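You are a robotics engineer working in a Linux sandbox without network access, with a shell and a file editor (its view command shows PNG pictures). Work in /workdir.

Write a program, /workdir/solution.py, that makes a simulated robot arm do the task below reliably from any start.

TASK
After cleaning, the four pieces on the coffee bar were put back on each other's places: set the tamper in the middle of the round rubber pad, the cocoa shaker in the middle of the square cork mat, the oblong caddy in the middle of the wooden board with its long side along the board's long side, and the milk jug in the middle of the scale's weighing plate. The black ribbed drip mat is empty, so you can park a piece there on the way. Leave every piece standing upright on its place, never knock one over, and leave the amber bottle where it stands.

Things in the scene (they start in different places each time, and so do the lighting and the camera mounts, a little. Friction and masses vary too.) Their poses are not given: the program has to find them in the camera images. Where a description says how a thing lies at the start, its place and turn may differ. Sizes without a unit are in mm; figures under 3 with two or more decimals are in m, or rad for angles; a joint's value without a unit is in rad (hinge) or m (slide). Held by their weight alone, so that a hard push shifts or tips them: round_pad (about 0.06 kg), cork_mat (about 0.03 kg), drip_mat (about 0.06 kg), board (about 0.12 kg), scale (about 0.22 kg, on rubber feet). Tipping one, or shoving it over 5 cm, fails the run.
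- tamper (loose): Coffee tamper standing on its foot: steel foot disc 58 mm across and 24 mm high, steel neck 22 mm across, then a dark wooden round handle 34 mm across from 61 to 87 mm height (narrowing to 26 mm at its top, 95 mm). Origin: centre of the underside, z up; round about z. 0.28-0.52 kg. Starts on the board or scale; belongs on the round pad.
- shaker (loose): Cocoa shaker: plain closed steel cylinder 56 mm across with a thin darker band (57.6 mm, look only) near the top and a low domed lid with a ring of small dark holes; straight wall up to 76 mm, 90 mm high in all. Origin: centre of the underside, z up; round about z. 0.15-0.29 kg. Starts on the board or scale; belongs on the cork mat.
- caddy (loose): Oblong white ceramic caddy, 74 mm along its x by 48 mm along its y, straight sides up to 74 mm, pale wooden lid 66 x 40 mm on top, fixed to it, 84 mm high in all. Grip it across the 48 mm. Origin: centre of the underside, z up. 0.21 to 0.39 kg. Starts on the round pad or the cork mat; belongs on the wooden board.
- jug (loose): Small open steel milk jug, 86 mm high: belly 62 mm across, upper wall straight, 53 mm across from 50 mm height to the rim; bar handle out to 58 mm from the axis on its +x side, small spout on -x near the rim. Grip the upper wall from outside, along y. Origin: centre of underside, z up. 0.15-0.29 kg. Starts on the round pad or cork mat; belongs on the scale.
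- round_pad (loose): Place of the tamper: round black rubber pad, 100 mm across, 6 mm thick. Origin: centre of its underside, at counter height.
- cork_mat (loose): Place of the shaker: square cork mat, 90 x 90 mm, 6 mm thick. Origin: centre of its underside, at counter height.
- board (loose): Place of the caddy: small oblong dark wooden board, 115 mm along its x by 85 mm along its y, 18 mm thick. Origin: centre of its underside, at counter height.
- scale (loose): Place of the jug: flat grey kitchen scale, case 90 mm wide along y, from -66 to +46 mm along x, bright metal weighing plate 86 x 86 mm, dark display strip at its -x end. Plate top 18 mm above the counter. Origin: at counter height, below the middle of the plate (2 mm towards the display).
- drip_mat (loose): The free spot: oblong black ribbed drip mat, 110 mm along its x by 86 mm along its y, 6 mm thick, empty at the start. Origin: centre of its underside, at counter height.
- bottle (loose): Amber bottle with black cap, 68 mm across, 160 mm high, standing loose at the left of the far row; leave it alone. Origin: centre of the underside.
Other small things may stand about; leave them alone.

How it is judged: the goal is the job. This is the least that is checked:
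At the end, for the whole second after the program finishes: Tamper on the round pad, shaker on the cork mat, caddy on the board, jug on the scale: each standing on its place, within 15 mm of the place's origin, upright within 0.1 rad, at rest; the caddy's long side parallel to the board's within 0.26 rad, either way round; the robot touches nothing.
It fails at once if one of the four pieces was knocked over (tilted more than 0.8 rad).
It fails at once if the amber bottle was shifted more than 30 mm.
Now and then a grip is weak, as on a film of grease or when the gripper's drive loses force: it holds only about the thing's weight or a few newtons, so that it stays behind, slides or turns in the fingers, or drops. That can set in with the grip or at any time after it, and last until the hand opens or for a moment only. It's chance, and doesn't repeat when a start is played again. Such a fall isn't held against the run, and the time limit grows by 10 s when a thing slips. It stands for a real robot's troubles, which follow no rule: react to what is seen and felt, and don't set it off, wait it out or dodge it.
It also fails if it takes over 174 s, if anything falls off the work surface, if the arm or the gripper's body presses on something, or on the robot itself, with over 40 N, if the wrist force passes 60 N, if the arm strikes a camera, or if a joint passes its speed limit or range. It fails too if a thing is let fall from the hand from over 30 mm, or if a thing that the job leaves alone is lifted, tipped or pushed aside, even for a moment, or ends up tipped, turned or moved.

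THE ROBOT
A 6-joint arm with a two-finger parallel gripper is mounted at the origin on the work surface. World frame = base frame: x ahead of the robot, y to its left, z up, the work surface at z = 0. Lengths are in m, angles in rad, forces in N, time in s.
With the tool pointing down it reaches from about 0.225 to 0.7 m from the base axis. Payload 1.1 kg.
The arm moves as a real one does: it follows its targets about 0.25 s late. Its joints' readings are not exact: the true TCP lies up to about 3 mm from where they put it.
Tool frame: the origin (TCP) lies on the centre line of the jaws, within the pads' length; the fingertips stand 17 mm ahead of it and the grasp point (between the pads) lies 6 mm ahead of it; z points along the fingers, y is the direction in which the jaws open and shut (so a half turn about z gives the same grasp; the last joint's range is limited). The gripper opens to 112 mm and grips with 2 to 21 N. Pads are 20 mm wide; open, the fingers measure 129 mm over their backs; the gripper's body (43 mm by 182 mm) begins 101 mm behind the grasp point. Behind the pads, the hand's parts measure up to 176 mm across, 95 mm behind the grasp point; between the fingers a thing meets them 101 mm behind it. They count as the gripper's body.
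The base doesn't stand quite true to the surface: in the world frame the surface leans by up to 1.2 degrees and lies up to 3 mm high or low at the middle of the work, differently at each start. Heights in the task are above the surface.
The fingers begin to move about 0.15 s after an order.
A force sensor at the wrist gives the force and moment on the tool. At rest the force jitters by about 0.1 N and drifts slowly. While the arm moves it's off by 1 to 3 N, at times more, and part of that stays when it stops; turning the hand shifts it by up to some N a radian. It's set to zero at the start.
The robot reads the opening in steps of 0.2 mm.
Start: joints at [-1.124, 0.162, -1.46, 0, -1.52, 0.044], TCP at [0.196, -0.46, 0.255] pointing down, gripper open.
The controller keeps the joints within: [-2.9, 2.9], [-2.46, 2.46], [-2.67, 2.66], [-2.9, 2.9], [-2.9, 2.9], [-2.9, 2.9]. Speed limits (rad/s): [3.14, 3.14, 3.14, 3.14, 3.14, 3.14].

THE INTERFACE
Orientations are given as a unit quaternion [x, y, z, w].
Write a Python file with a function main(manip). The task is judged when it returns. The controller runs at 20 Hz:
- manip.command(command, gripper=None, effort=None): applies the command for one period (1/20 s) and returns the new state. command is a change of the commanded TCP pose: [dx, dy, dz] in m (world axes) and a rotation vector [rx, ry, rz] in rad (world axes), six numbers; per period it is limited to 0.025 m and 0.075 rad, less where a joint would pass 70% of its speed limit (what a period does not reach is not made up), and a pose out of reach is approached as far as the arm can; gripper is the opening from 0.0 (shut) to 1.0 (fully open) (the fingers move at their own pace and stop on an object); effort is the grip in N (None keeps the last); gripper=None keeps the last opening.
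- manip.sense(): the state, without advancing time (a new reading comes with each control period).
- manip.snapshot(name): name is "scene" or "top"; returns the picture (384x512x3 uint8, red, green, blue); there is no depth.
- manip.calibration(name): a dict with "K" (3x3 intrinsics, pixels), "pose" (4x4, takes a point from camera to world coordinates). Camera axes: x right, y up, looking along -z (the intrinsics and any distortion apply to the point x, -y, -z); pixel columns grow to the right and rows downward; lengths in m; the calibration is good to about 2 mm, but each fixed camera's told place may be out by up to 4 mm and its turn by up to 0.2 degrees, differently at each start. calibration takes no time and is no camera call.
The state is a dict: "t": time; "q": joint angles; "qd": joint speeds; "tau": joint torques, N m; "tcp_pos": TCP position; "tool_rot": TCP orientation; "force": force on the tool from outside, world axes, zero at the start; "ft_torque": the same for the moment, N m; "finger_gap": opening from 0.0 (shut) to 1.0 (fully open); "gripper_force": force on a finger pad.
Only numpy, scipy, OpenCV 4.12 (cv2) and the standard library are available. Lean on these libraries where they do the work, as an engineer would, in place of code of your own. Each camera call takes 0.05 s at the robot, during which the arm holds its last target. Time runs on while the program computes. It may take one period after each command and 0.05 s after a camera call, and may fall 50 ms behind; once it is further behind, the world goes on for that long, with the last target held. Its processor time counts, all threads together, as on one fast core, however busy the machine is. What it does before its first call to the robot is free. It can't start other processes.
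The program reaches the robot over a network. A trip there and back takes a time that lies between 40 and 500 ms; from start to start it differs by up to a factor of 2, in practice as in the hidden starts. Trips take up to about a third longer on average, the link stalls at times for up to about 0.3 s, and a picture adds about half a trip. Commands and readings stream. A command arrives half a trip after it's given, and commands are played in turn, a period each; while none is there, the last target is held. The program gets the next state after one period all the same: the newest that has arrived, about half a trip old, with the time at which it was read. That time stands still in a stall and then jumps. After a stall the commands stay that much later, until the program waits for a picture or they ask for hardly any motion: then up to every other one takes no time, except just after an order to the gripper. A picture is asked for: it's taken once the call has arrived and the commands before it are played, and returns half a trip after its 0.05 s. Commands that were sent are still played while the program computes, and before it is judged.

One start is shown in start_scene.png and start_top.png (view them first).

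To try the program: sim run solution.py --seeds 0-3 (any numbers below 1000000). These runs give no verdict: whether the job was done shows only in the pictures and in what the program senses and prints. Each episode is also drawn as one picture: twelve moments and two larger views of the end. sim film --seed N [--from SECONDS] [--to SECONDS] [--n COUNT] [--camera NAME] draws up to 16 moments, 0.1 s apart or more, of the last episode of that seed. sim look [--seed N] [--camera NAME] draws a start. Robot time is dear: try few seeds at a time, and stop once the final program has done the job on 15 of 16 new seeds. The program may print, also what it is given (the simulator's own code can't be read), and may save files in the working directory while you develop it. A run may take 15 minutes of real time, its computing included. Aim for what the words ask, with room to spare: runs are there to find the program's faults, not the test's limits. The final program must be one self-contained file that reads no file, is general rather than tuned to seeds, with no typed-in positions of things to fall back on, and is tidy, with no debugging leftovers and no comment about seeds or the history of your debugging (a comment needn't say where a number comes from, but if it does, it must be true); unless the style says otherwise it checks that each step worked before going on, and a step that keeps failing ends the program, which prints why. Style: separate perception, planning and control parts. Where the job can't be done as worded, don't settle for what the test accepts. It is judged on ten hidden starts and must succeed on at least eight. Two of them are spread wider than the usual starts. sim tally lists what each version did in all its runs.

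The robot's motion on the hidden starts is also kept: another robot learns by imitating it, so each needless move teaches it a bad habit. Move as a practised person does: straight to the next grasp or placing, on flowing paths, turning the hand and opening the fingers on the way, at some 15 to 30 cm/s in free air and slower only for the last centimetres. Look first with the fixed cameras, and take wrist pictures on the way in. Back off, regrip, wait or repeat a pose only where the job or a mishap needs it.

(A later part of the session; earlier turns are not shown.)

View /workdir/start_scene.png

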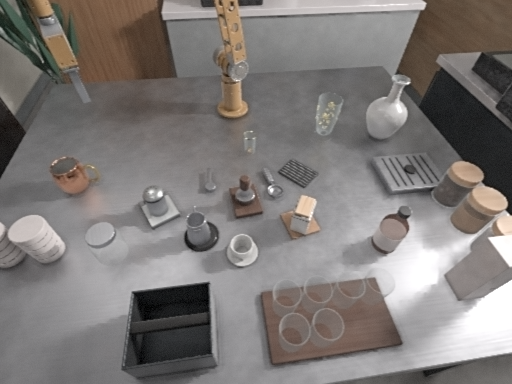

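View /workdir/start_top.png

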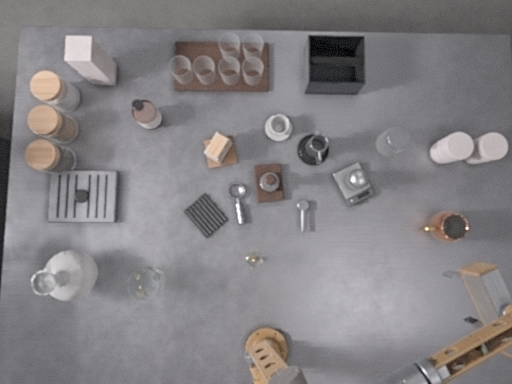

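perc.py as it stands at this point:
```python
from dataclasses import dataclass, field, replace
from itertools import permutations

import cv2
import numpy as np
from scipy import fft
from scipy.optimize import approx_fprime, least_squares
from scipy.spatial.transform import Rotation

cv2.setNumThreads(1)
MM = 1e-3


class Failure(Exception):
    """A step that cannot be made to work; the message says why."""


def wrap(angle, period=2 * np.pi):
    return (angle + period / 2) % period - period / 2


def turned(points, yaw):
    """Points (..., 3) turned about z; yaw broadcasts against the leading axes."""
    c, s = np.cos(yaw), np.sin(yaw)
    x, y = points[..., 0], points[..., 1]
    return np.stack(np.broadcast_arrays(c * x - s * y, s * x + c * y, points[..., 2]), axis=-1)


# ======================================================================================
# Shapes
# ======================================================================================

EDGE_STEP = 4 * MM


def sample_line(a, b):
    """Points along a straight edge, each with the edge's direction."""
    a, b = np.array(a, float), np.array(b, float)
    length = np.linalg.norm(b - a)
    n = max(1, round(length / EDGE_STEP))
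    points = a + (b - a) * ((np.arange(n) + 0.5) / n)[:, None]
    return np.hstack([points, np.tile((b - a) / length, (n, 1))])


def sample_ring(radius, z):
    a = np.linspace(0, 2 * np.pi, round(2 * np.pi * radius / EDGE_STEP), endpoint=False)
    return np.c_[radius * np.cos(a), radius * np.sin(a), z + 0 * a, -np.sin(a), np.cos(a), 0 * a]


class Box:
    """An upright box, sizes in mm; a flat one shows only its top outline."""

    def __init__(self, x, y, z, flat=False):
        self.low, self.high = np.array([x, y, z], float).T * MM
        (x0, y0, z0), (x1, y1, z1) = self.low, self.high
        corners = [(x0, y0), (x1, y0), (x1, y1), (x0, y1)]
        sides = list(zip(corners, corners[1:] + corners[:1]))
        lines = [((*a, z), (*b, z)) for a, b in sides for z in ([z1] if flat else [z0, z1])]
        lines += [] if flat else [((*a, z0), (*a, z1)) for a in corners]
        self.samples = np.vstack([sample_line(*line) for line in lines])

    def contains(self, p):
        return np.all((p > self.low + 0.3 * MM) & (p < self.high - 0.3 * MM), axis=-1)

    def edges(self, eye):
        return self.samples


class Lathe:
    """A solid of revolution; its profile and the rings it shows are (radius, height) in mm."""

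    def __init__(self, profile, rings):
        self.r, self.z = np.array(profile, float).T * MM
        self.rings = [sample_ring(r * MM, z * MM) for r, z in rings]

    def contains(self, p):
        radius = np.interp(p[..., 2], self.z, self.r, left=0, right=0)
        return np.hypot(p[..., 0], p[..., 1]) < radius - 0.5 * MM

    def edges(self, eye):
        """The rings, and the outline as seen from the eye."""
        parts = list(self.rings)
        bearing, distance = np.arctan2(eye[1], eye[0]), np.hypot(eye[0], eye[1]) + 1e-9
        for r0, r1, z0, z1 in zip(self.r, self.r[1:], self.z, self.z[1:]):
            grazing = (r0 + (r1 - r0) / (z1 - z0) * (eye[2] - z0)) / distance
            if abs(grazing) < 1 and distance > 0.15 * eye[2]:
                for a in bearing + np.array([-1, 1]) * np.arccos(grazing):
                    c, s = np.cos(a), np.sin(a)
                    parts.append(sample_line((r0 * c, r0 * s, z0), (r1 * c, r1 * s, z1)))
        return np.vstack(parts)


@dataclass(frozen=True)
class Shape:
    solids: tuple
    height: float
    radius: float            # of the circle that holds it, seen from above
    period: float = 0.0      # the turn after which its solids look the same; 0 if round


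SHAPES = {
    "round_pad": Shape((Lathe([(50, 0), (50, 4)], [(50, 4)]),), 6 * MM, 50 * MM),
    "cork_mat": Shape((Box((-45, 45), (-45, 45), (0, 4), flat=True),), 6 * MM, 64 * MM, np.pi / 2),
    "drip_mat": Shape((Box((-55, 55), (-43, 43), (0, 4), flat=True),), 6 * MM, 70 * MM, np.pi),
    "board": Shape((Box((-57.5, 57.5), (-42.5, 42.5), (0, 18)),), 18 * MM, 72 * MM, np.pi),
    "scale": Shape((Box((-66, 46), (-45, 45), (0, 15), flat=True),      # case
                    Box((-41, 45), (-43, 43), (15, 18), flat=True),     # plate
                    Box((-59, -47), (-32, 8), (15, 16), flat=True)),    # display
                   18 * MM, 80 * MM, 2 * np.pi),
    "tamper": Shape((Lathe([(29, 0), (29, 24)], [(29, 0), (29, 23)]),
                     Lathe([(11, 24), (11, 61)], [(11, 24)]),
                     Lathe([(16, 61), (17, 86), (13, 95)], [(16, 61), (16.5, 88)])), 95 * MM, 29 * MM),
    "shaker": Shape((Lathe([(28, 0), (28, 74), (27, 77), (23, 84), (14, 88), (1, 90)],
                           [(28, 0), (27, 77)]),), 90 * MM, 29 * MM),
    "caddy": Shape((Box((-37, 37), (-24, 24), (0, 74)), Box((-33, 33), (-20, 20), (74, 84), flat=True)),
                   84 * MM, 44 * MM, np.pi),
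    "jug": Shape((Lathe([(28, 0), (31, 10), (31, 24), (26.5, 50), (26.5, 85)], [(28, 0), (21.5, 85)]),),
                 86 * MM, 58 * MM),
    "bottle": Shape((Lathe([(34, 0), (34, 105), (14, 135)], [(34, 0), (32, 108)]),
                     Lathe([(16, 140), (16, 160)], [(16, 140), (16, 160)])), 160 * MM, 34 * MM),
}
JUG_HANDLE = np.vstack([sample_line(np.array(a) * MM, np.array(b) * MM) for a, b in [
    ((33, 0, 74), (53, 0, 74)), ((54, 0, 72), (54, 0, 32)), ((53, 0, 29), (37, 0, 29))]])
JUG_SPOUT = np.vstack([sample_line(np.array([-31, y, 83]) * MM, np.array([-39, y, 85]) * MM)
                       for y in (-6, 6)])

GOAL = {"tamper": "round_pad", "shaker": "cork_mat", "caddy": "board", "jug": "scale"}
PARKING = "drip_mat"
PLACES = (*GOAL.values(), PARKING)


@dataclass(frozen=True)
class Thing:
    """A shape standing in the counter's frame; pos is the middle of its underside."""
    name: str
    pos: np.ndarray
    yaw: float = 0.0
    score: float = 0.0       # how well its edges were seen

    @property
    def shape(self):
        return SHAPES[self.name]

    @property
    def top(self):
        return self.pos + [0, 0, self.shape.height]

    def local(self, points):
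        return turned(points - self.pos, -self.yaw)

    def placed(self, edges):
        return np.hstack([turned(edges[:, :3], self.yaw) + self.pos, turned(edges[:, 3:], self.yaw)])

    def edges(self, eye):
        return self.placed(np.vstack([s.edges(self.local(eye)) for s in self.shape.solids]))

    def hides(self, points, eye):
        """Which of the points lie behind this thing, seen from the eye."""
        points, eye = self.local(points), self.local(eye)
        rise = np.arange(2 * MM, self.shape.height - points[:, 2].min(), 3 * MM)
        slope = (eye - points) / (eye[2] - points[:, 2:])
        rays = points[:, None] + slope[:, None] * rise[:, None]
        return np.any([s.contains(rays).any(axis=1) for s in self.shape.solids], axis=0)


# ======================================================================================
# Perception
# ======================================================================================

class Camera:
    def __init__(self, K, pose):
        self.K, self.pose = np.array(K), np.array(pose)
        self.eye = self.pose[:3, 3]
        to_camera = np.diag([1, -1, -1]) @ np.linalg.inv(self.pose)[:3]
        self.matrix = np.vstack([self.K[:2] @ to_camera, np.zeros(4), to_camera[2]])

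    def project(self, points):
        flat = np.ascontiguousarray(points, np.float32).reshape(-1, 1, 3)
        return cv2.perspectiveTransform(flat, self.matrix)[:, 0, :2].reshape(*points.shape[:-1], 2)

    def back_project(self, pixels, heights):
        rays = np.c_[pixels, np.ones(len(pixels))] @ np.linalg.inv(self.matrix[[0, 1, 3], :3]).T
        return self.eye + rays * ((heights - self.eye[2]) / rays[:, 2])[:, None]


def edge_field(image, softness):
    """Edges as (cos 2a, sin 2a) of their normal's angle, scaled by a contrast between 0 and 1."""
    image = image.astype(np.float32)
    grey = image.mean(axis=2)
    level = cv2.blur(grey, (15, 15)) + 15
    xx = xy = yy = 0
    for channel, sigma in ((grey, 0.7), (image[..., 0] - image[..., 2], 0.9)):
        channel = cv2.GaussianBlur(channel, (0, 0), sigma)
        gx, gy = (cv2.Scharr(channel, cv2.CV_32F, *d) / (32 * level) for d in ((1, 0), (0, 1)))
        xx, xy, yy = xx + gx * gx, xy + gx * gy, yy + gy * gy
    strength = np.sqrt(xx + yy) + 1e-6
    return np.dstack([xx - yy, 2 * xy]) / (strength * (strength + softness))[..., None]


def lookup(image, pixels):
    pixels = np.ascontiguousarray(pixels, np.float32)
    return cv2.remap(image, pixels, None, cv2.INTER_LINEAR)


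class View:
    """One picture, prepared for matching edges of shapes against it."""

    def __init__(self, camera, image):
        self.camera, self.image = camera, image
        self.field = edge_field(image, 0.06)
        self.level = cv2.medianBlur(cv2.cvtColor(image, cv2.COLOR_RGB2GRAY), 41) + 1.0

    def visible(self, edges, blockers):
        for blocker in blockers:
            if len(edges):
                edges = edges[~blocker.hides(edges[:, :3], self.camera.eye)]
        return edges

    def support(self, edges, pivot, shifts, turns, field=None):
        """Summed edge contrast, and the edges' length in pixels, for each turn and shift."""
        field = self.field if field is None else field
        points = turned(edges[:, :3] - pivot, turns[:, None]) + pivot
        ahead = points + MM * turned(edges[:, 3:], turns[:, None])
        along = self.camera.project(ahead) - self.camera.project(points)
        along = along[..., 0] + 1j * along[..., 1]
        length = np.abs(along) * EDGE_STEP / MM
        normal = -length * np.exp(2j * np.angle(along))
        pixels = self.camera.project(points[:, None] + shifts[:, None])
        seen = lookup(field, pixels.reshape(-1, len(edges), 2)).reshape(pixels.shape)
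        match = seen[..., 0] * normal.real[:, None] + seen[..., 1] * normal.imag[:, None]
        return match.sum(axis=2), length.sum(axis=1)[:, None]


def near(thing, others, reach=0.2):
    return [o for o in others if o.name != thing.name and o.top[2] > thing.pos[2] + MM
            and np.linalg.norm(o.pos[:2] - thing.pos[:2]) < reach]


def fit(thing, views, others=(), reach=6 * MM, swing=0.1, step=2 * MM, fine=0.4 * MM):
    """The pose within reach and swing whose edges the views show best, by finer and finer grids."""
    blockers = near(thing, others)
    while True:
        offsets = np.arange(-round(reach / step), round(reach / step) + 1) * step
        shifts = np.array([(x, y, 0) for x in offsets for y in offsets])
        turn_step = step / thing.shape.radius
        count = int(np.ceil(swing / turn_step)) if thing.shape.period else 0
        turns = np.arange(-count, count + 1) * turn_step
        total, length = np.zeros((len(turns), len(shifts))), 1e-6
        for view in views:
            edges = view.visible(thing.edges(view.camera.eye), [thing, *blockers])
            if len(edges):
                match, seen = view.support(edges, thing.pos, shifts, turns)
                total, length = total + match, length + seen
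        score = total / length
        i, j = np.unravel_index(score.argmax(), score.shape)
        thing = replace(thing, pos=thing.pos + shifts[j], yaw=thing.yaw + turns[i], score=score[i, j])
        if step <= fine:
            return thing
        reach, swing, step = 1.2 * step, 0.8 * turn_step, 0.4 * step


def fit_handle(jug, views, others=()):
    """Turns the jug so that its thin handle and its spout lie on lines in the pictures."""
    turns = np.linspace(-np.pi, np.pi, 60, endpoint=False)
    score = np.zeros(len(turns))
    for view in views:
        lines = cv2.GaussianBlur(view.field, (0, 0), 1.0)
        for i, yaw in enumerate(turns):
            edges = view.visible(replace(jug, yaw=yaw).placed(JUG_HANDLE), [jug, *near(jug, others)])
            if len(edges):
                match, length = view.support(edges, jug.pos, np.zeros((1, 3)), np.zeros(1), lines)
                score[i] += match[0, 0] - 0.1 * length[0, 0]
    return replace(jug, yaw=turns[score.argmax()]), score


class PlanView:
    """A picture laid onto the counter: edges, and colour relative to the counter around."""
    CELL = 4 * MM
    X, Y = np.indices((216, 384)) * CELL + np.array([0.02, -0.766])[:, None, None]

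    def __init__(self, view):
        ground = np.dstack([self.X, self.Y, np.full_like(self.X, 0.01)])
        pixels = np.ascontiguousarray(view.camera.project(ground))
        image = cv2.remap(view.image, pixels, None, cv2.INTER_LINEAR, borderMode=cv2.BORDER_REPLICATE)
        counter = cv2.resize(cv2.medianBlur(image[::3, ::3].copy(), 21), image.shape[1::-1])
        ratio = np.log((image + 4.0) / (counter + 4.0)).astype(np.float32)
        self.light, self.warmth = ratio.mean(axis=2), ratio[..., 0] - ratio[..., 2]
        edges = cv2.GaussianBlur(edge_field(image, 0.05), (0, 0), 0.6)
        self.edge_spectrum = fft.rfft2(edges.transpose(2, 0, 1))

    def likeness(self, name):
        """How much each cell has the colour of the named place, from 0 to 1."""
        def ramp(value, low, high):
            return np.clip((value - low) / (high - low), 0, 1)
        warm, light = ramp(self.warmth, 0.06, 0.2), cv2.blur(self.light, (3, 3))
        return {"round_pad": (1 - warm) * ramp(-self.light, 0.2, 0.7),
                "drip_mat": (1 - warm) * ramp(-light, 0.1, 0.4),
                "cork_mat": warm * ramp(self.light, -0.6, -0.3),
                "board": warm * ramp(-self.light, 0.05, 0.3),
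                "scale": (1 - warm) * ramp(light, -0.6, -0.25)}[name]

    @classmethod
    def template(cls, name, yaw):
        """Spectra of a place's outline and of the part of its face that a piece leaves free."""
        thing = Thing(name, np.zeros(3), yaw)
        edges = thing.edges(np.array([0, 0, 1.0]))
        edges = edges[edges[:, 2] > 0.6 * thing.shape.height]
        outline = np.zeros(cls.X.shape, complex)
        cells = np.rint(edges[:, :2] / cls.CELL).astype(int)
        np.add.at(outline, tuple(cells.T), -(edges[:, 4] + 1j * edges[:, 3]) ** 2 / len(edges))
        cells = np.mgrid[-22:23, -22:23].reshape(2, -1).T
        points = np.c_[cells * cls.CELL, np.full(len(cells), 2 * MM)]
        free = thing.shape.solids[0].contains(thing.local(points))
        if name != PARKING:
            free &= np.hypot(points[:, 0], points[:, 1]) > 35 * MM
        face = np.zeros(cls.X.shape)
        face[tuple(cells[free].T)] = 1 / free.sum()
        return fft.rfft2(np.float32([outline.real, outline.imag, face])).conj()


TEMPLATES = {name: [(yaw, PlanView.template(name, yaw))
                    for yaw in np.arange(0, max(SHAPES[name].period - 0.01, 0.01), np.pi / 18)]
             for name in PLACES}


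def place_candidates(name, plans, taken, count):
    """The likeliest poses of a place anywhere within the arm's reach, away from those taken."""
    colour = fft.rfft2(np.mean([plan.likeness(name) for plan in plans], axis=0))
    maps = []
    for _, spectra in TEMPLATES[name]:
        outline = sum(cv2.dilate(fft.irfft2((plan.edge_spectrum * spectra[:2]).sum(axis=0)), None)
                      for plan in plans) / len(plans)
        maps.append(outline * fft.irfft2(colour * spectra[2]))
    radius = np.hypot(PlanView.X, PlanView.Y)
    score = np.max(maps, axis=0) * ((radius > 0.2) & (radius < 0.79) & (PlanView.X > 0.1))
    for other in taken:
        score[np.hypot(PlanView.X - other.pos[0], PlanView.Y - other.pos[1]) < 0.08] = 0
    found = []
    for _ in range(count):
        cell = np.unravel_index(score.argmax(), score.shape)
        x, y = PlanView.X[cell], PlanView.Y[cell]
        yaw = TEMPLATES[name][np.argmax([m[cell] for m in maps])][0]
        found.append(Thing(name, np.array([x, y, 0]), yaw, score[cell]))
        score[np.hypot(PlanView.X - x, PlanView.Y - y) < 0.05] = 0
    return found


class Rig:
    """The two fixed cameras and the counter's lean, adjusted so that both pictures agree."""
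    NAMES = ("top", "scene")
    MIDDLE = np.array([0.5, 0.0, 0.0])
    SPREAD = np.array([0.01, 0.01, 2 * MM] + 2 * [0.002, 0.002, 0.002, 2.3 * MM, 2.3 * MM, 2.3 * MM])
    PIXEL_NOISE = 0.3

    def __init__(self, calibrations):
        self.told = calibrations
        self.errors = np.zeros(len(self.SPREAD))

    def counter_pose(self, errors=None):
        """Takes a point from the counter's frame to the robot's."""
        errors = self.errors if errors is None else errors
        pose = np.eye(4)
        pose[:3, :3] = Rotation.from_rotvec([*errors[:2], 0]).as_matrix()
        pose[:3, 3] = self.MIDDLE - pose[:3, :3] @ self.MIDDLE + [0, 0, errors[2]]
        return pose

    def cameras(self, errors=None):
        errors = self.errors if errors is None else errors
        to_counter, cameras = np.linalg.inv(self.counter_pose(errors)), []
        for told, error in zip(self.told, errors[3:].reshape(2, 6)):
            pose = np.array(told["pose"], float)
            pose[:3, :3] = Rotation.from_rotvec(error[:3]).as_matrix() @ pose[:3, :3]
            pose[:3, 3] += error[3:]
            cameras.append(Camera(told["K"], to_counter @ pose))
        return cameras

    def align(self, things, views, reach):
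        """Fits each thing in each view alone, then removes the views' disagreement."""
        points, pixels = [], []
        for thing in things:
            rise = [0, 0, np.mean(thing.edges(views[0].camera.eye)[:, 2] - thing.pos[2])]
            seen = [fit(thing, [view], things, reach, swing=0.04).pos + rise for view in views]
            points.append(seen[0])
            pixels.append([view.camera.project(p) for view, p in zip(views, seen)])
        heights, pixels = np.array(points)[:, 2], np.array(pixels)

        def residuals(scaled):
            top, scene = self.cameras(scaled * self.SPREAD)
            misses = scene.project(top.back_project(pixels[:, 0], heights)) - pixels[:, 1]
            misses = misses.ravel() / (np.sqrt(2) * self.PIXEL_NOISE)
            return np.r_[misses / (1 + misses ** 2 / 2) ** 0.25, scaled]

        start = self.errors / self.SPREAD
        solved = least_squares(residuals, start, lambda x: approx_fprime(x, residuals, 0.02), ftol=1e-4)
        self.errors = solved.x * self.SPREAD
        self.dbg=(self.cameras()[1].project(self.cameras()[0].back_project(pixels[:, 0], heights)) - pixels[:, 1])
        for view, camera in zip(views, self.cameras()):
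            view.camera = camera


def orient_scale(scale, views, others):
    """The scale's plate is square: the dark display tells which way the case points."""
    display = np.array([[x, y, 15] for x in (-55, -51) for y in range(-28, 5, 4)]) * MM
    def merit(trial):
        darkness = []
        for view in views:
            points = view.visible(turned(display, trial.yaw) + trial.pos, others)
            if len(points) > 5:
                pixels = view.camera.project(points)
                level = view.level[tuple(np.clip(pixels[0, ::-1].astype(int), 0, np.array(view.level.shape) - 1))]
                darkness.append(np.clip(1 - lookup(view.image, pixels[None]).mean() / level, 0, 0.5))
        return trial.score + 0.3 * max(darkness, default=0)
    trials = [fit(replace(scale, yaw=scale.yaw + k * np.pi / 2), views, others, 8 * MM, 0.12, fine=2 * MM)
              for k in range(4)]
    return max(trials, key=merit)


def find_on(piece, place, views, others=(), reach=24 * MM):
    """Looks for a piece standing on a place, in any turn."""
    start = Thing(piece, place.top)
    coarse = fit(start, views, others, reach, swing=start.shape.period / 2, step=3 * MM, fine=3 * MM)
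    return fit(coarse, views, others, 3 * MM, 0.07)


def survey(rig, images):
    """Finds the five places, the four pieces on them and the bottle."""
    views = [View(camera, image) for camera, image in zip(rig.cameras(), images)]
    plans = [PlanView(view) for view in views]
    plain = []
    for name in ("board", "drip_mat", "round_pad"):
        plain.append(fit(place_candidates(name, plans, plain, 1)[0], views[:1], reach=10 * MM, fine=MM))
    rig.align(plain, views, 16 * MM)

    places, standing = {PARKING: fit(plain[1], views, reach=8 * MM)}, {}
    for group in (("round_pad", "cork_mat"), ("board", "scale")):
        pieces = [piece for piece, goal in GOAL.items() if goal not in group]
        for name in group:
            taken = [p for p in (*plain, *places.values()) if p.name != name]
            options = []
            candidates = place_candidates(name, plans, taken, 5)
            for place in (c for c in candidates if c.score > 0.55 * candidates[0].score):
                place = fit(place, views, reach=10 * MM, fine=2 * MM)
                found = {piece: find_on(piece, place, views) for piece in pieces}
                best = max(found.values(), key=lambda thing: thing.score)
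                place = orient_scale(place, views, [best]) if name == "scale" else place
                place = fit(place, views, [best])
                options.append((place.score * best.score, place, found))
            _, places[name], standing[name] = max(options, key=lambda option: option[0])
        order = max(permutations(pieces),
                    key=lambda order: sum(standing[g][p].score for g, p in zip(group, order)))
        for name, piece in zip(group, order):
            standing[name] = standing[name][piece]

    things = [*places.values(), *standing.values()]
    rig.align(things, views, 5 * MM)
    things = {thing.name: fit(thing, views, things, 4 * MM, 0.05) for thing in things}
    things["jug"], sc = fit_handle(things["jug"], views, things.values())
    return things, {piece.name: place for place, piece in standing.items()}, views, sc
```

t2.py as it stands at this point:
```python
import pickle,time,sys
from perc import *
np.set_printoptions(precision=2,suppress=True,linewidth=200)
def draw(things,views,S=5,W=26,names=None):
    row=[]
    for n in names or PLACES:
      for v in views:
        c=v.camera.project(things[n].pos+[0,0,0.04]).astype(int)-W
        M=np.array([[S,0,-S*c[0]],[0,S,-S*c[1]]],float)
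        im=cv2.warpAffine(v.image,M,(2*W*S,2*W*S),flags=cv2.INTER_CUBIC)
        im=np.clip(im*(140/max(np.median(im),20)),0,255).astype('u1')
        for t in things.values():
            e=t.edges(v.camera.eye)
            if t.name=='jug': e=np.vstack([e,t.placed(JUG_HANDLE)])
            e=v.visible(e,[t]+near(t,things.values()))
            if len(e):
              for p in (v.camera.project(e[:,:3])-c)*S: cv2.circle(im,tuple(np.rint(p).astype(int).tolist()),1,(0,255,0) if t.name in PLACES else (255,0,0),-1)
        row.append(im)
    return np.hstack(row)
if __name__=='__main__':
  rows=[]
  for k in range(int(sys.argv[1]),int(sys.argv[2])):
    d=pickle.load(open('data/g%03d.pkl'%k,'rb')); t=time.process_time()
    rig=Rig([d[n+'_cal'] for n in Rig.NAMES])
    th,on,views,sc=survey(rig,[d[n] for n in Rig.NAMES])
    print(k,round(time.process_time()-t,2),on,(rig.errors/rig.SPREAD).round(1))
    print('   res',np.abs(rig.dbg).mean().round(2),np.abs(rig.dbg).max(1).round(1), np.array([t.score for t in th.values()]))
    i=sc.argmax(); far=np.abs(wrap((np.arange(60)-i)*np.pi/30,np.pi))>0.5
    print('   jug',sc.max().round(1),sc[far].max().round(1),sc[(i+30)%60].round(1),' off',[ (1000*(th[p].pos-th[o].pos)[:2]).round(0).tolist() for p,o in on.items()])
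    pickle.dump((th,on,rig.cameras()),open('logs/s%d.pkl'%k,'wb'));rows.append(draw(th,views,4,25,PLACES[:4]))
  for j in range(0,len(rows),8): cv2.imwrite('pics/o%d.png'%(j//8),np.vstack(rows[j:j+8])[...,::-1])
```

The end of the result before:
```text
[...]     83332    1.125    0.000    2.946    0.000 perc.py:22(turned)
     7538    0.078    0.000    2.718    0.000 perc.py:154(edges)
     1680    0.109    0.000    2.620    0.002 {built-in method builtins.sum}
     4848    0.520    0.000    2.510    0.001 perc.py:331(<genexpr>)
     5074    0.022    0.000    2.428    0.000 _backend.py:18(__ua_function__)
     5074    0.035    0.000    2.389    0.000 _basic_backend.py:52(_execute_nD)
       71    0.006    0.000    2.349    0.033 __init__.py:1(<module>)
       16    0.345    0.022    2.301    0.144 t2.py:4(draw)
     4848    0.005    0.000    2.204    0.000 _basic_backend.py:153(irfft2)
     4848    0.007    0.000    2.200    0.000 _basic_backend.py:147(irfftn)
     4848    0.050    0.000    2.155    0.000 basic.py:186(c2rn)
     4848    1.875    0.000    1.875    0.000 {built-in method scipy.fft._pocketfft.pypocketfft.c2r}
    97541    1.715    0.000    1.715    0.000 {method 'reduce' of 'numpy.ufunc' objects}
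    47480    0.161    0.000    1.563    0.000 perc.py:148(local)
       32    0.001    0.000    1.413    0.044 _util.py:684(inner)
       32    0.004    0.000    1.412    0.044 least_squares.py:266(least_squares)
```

```bash
cd /workdir; python3 - <<'E'
s=open('/workdir/perc.py').read()
i=s.index('    def support('); j=s.index('def near(')
s=s[:i]+'''    def support(self, edges, pivot, offsets, turns):
        """Summed edge contrast for each turn and shift (x, y), and the edges' length in pixels."""
        points = turned(edges[:, :3] - pivot, turns[:, None]) + pivot
        steps = [turned(edges[:, 3:], turns[:, None]), (1, 0, 0), (0, 1, 0)]
        pixels = self.camera.project(points)
        along, per_x, per_y = ((self.camera.project(points + MM * np.array(step)) - pixels) / MM
                               for step in steps)
        along = EDGE_STEP * (along[..., 0] + 1j * along[..., 1])
        normal = (-along ** 2 / (np.abs(along) + 1e-9)).astype(np.complex64).view(np.float32)
        offsets = np.float32(offsets)[:, None]
        pixels, per_x, per_y = (a.reshape(len(turns), 1, 1, -1) for a in (pixels, per_x, per_y))
        shifted = pixels + per_x * offsets[:, None] + per_y * offsets
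        seen = lookup(self.field, shifted.reshape(-1, len(edges), 2)).reshape(shifted.shape)
        return np.einsum("txyn,tn->txy", seen, normal), np.abs(along).sum(axis=1)[:, None, None]


'''+s[j:]
s=s.replace("        shifts = np.array([(x, y, 0) for x in offsets for y in offsets])\n","")
s=s.replace("np.zeros((len(turns), len(shifts)))","np.zeros((len(turns), len(offsets), len(offsets)))").replace("thing.pos, shifts, turns)","thing.pos, offsets, turns)")
s=s.replace('''        i, j = np.unravel_index(score.argmax(), score.shape)
        thing = replace(thing, pos=thing.pos + shifts[j], yaw=thing.yaw + turns[i], score=score[i, j])''','''        t, x, y = np.unravel_index(score.argmax(), score.shape)
        thing = replace(thing, pos=thing.pos + [offsets[x], offsets[y], 0], yaw=thing.yaw + turns[t],
                        score=score.max())''')
i=s.index('def fit_handle('); j=s.index('class PlanView')
s=s[:i]+'''def fit_handle(jug, views, others=(), S=1.0,B=0.1,C=-1,SP=1):
    """Turns the jug so that its thin handle and its spout lie on lines in the pictures."""
    yaws = np.linspace(-np.pi, np.pi, 60, endpoint=False)
    H=np.vstack([JUG_HANDLE]+[JUG_SPOUT]*SP)
    edges = np.vstack([replace(jug, yaw=yaw).placed(H) for yaw in yaws])
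    score = np.zeros(len(yaws))
    for view in views:
        pixels = view.camera.project(edges[:, :3])
        along = (view.camera.project(edges[:, :3] + EDGE_STEP * edges[:, 3:]) - pixels) @ [1, 1j]
        seen = lookup(cv2.GaussianBlur(view.field, (0, 0), S), pixels[None])[0] @ [1, 1j]
        match = np.maximum(-(seen * np.exp(-2j * np.angle(along))).real, C) - B
        hidden = np.any([b.hides(edges[:, :3], view.camera.eye) for b in (jug, *near(jug, others))], axis=0)
        score += (match * np.abs(along) * ~hidden).reshape(len(yaws), -1).sum(axis=1)
    return replace(jug, yaw=yaws[score.argmax()]), score


'''+s[j:]
open('/workdir/perc.py','w').write(s)
E
cat > t4.py <<'E'
import pickle
from perc import *
np.set_printoptions(precision=1,suppress=True,linewidth=200)
D=[]
for k in range(16):
    d=pickle.load(open('data/g%03d.pkl'%k,'rb')); th,on,cams=pickle.load(open('logs/s%d.pkl'%k,'rb'))
    D.append((th,[View(c,d[n]) for c,n in zip(cams,Rig.NAMES)]))
for S in (0.6,1.0):
 for C,B in ((-1,.1),(-1,0),(0,.1),(-.1,.05)):
  for SP in (0,1):
    m=[];e=[]
    for th,v in D:
        j,sc=fit_handle(th['jug'],v,th.values(),S,B,C,SP); y=np.linspace(-np.pi,np.pi,60,endpoint=False)
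        far=np.abs(wrap(y-th['jug'].yaw,np.pi))>0.7; m.append((sc[~far].max()-sc[far].max())/sc[far].std()); e.append(abs(wrap(j.yaw-th['jug'].yaw)))
    print(S,C,B,SP,np.sort(m)[:6],np.mean(m).round(1),np.sort(e)[-3:])
E
python3 t4.py; python3 t2.py 0 3
```

```text
0.6 -1 0.1 0 [0.6 1.6 1.9 2.1 2.4 2.5] 3.3 [0. 0. 0.]
0.6 -1 0.1 1 [0.5 1.6 2.2 2.2 2.2 2.5] 3.6 [0.1 0.2 0.6]
0.6 -1 0 0 [0.5 1.1 1.8 2.  2.1 2.5] 3.3 [0. 0. 0.]
0.6 -1 0 1 [0.5 1.7 1.7 2.1 2.2 2.4] 3.7 [0.1 0.2 0.6]
0.6 0 0.1 0 [0.3 0.5 1.5 1.9 2.  2.2] 3.7 [0.  0.1 0.1]
0.6 0 0.1 1 [0.6 2.  2.2 2.3 3.  3.3] 4.7 [0.1 0.1 3.1]
0.6 -0.1 0.05 0 [0.5 0.9 1.5 1.9 2.2 2.7] 3.8 [0.  0.1 0.1]
0.6 -0.1 0.05 1 [0.6 1.8 2.2 2.8 3.2 3.2] 4.8 [0.1 0.6 3.1]
1.0 -1 0.1 0 [0.6 1.4 1.9 1.9 2.1 2.2] 3.2 [0. 0. 0.]
1.0 -1 0.1 1 [0.4 1.  2.  2.1 2.2 2.3] 3.5 [0.1 0.1 0.6]
1.0 -1 0 0 [0.5 1.  1.7 1.7 2.  2. ] 3.2 [0. 0. 0.]
1.0 -1 0 1 [0.4 1.1 1.7 1.9 2.  2.3] 3.7 [0.1 0.1 0.6]
1.0 0 0.1 0 [-0.   0.2  1.2  1.6  1.7  1.8] 3.5 [0.1 0.1 1. ]
1.0 0 0.1 1 [0.3 1.1 1.8 1.9 2.3 2.4] 4.2 [0.1 0.1 3. ]
1.0 -0.1 0.05 0 [0.4 0.9 1.3 1.9 2.  2.6] 3.7 [0.  0.1 0.1]
1.0 -0.1 0.05 1 [0.5 1.6 1.9 2.2 2.2 2.4] 4.5 [0.1 0.6 3. ]
0 1.39 {'jug': 'round_pad', 'caddy': 'cork_mat', 'tamper': 'board', 'shaker': 'scale'} [-0.2  1.4 -0.4 -0.8 -0.7 -0.1  0.6 -0.6  0.   0.6  0.4 -0.2 -0.5  0.7  0.5]
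   res 0.39 [0.5 0.5 0.1 0.6 0.3 0.7 0.8 0.1 1.4] [0.54 0.66 0.45 0.55 0.4  0.49 0.44 0.51 0.35]
   jug -0.3 -6.4 -7.2  off [[2.0, 4.0], [3.0, 4.0], [17.0, -0.0], [-1.0, -2.0]]
1 1.29 {'jug': 'round_pad', 'caddy': 'cork_mat', 'shaker': 'board', 'tamper': 'scale'} [ 0.7  0.4  0.8 -0.2  0.8 -0.2 -0.8 -0.3  0.2 -0.  -1.1 -0.   0.9  0.4 -1.1]
   res 0.43 [0.3 0.5 2.2 0.5 0.5 0.4 0.5 0.2 1.1] [0.59 0.66 0.36 0.55 0.51 0.55 0.47 0.59 0.4 ]
   jug 7.3 -5.1 -7.0  off [[-2.0, 1.0], [1.0, -2.0], [3.0, 2.0], [6.0, 5.0]]
2 1.2 {'jug': 'round_pad', 'caddy': 'cork_mat', 'tamper': 'board', 'shaker': 'scale'} [ 1.2 -1.1  0.1  0.4  0.6  0.3 -0.5  0.3 -0.8 -0.4  0.3 -0.2  0.6 -0.2  0.8]
   res 0.39 [1.1 0.2 0.4 0.1 0.4 0.3 1.2 0.1 0.5] [0.55 0.67 0.4  0.54 0.5  0.58 0.41 0.45 0.35]
   jug 3.6 -8.1 -8.5  off [[5.0, -2.0], [6.0, 1.0], [6.0, 6.0], [2.0, -1.0]]
```

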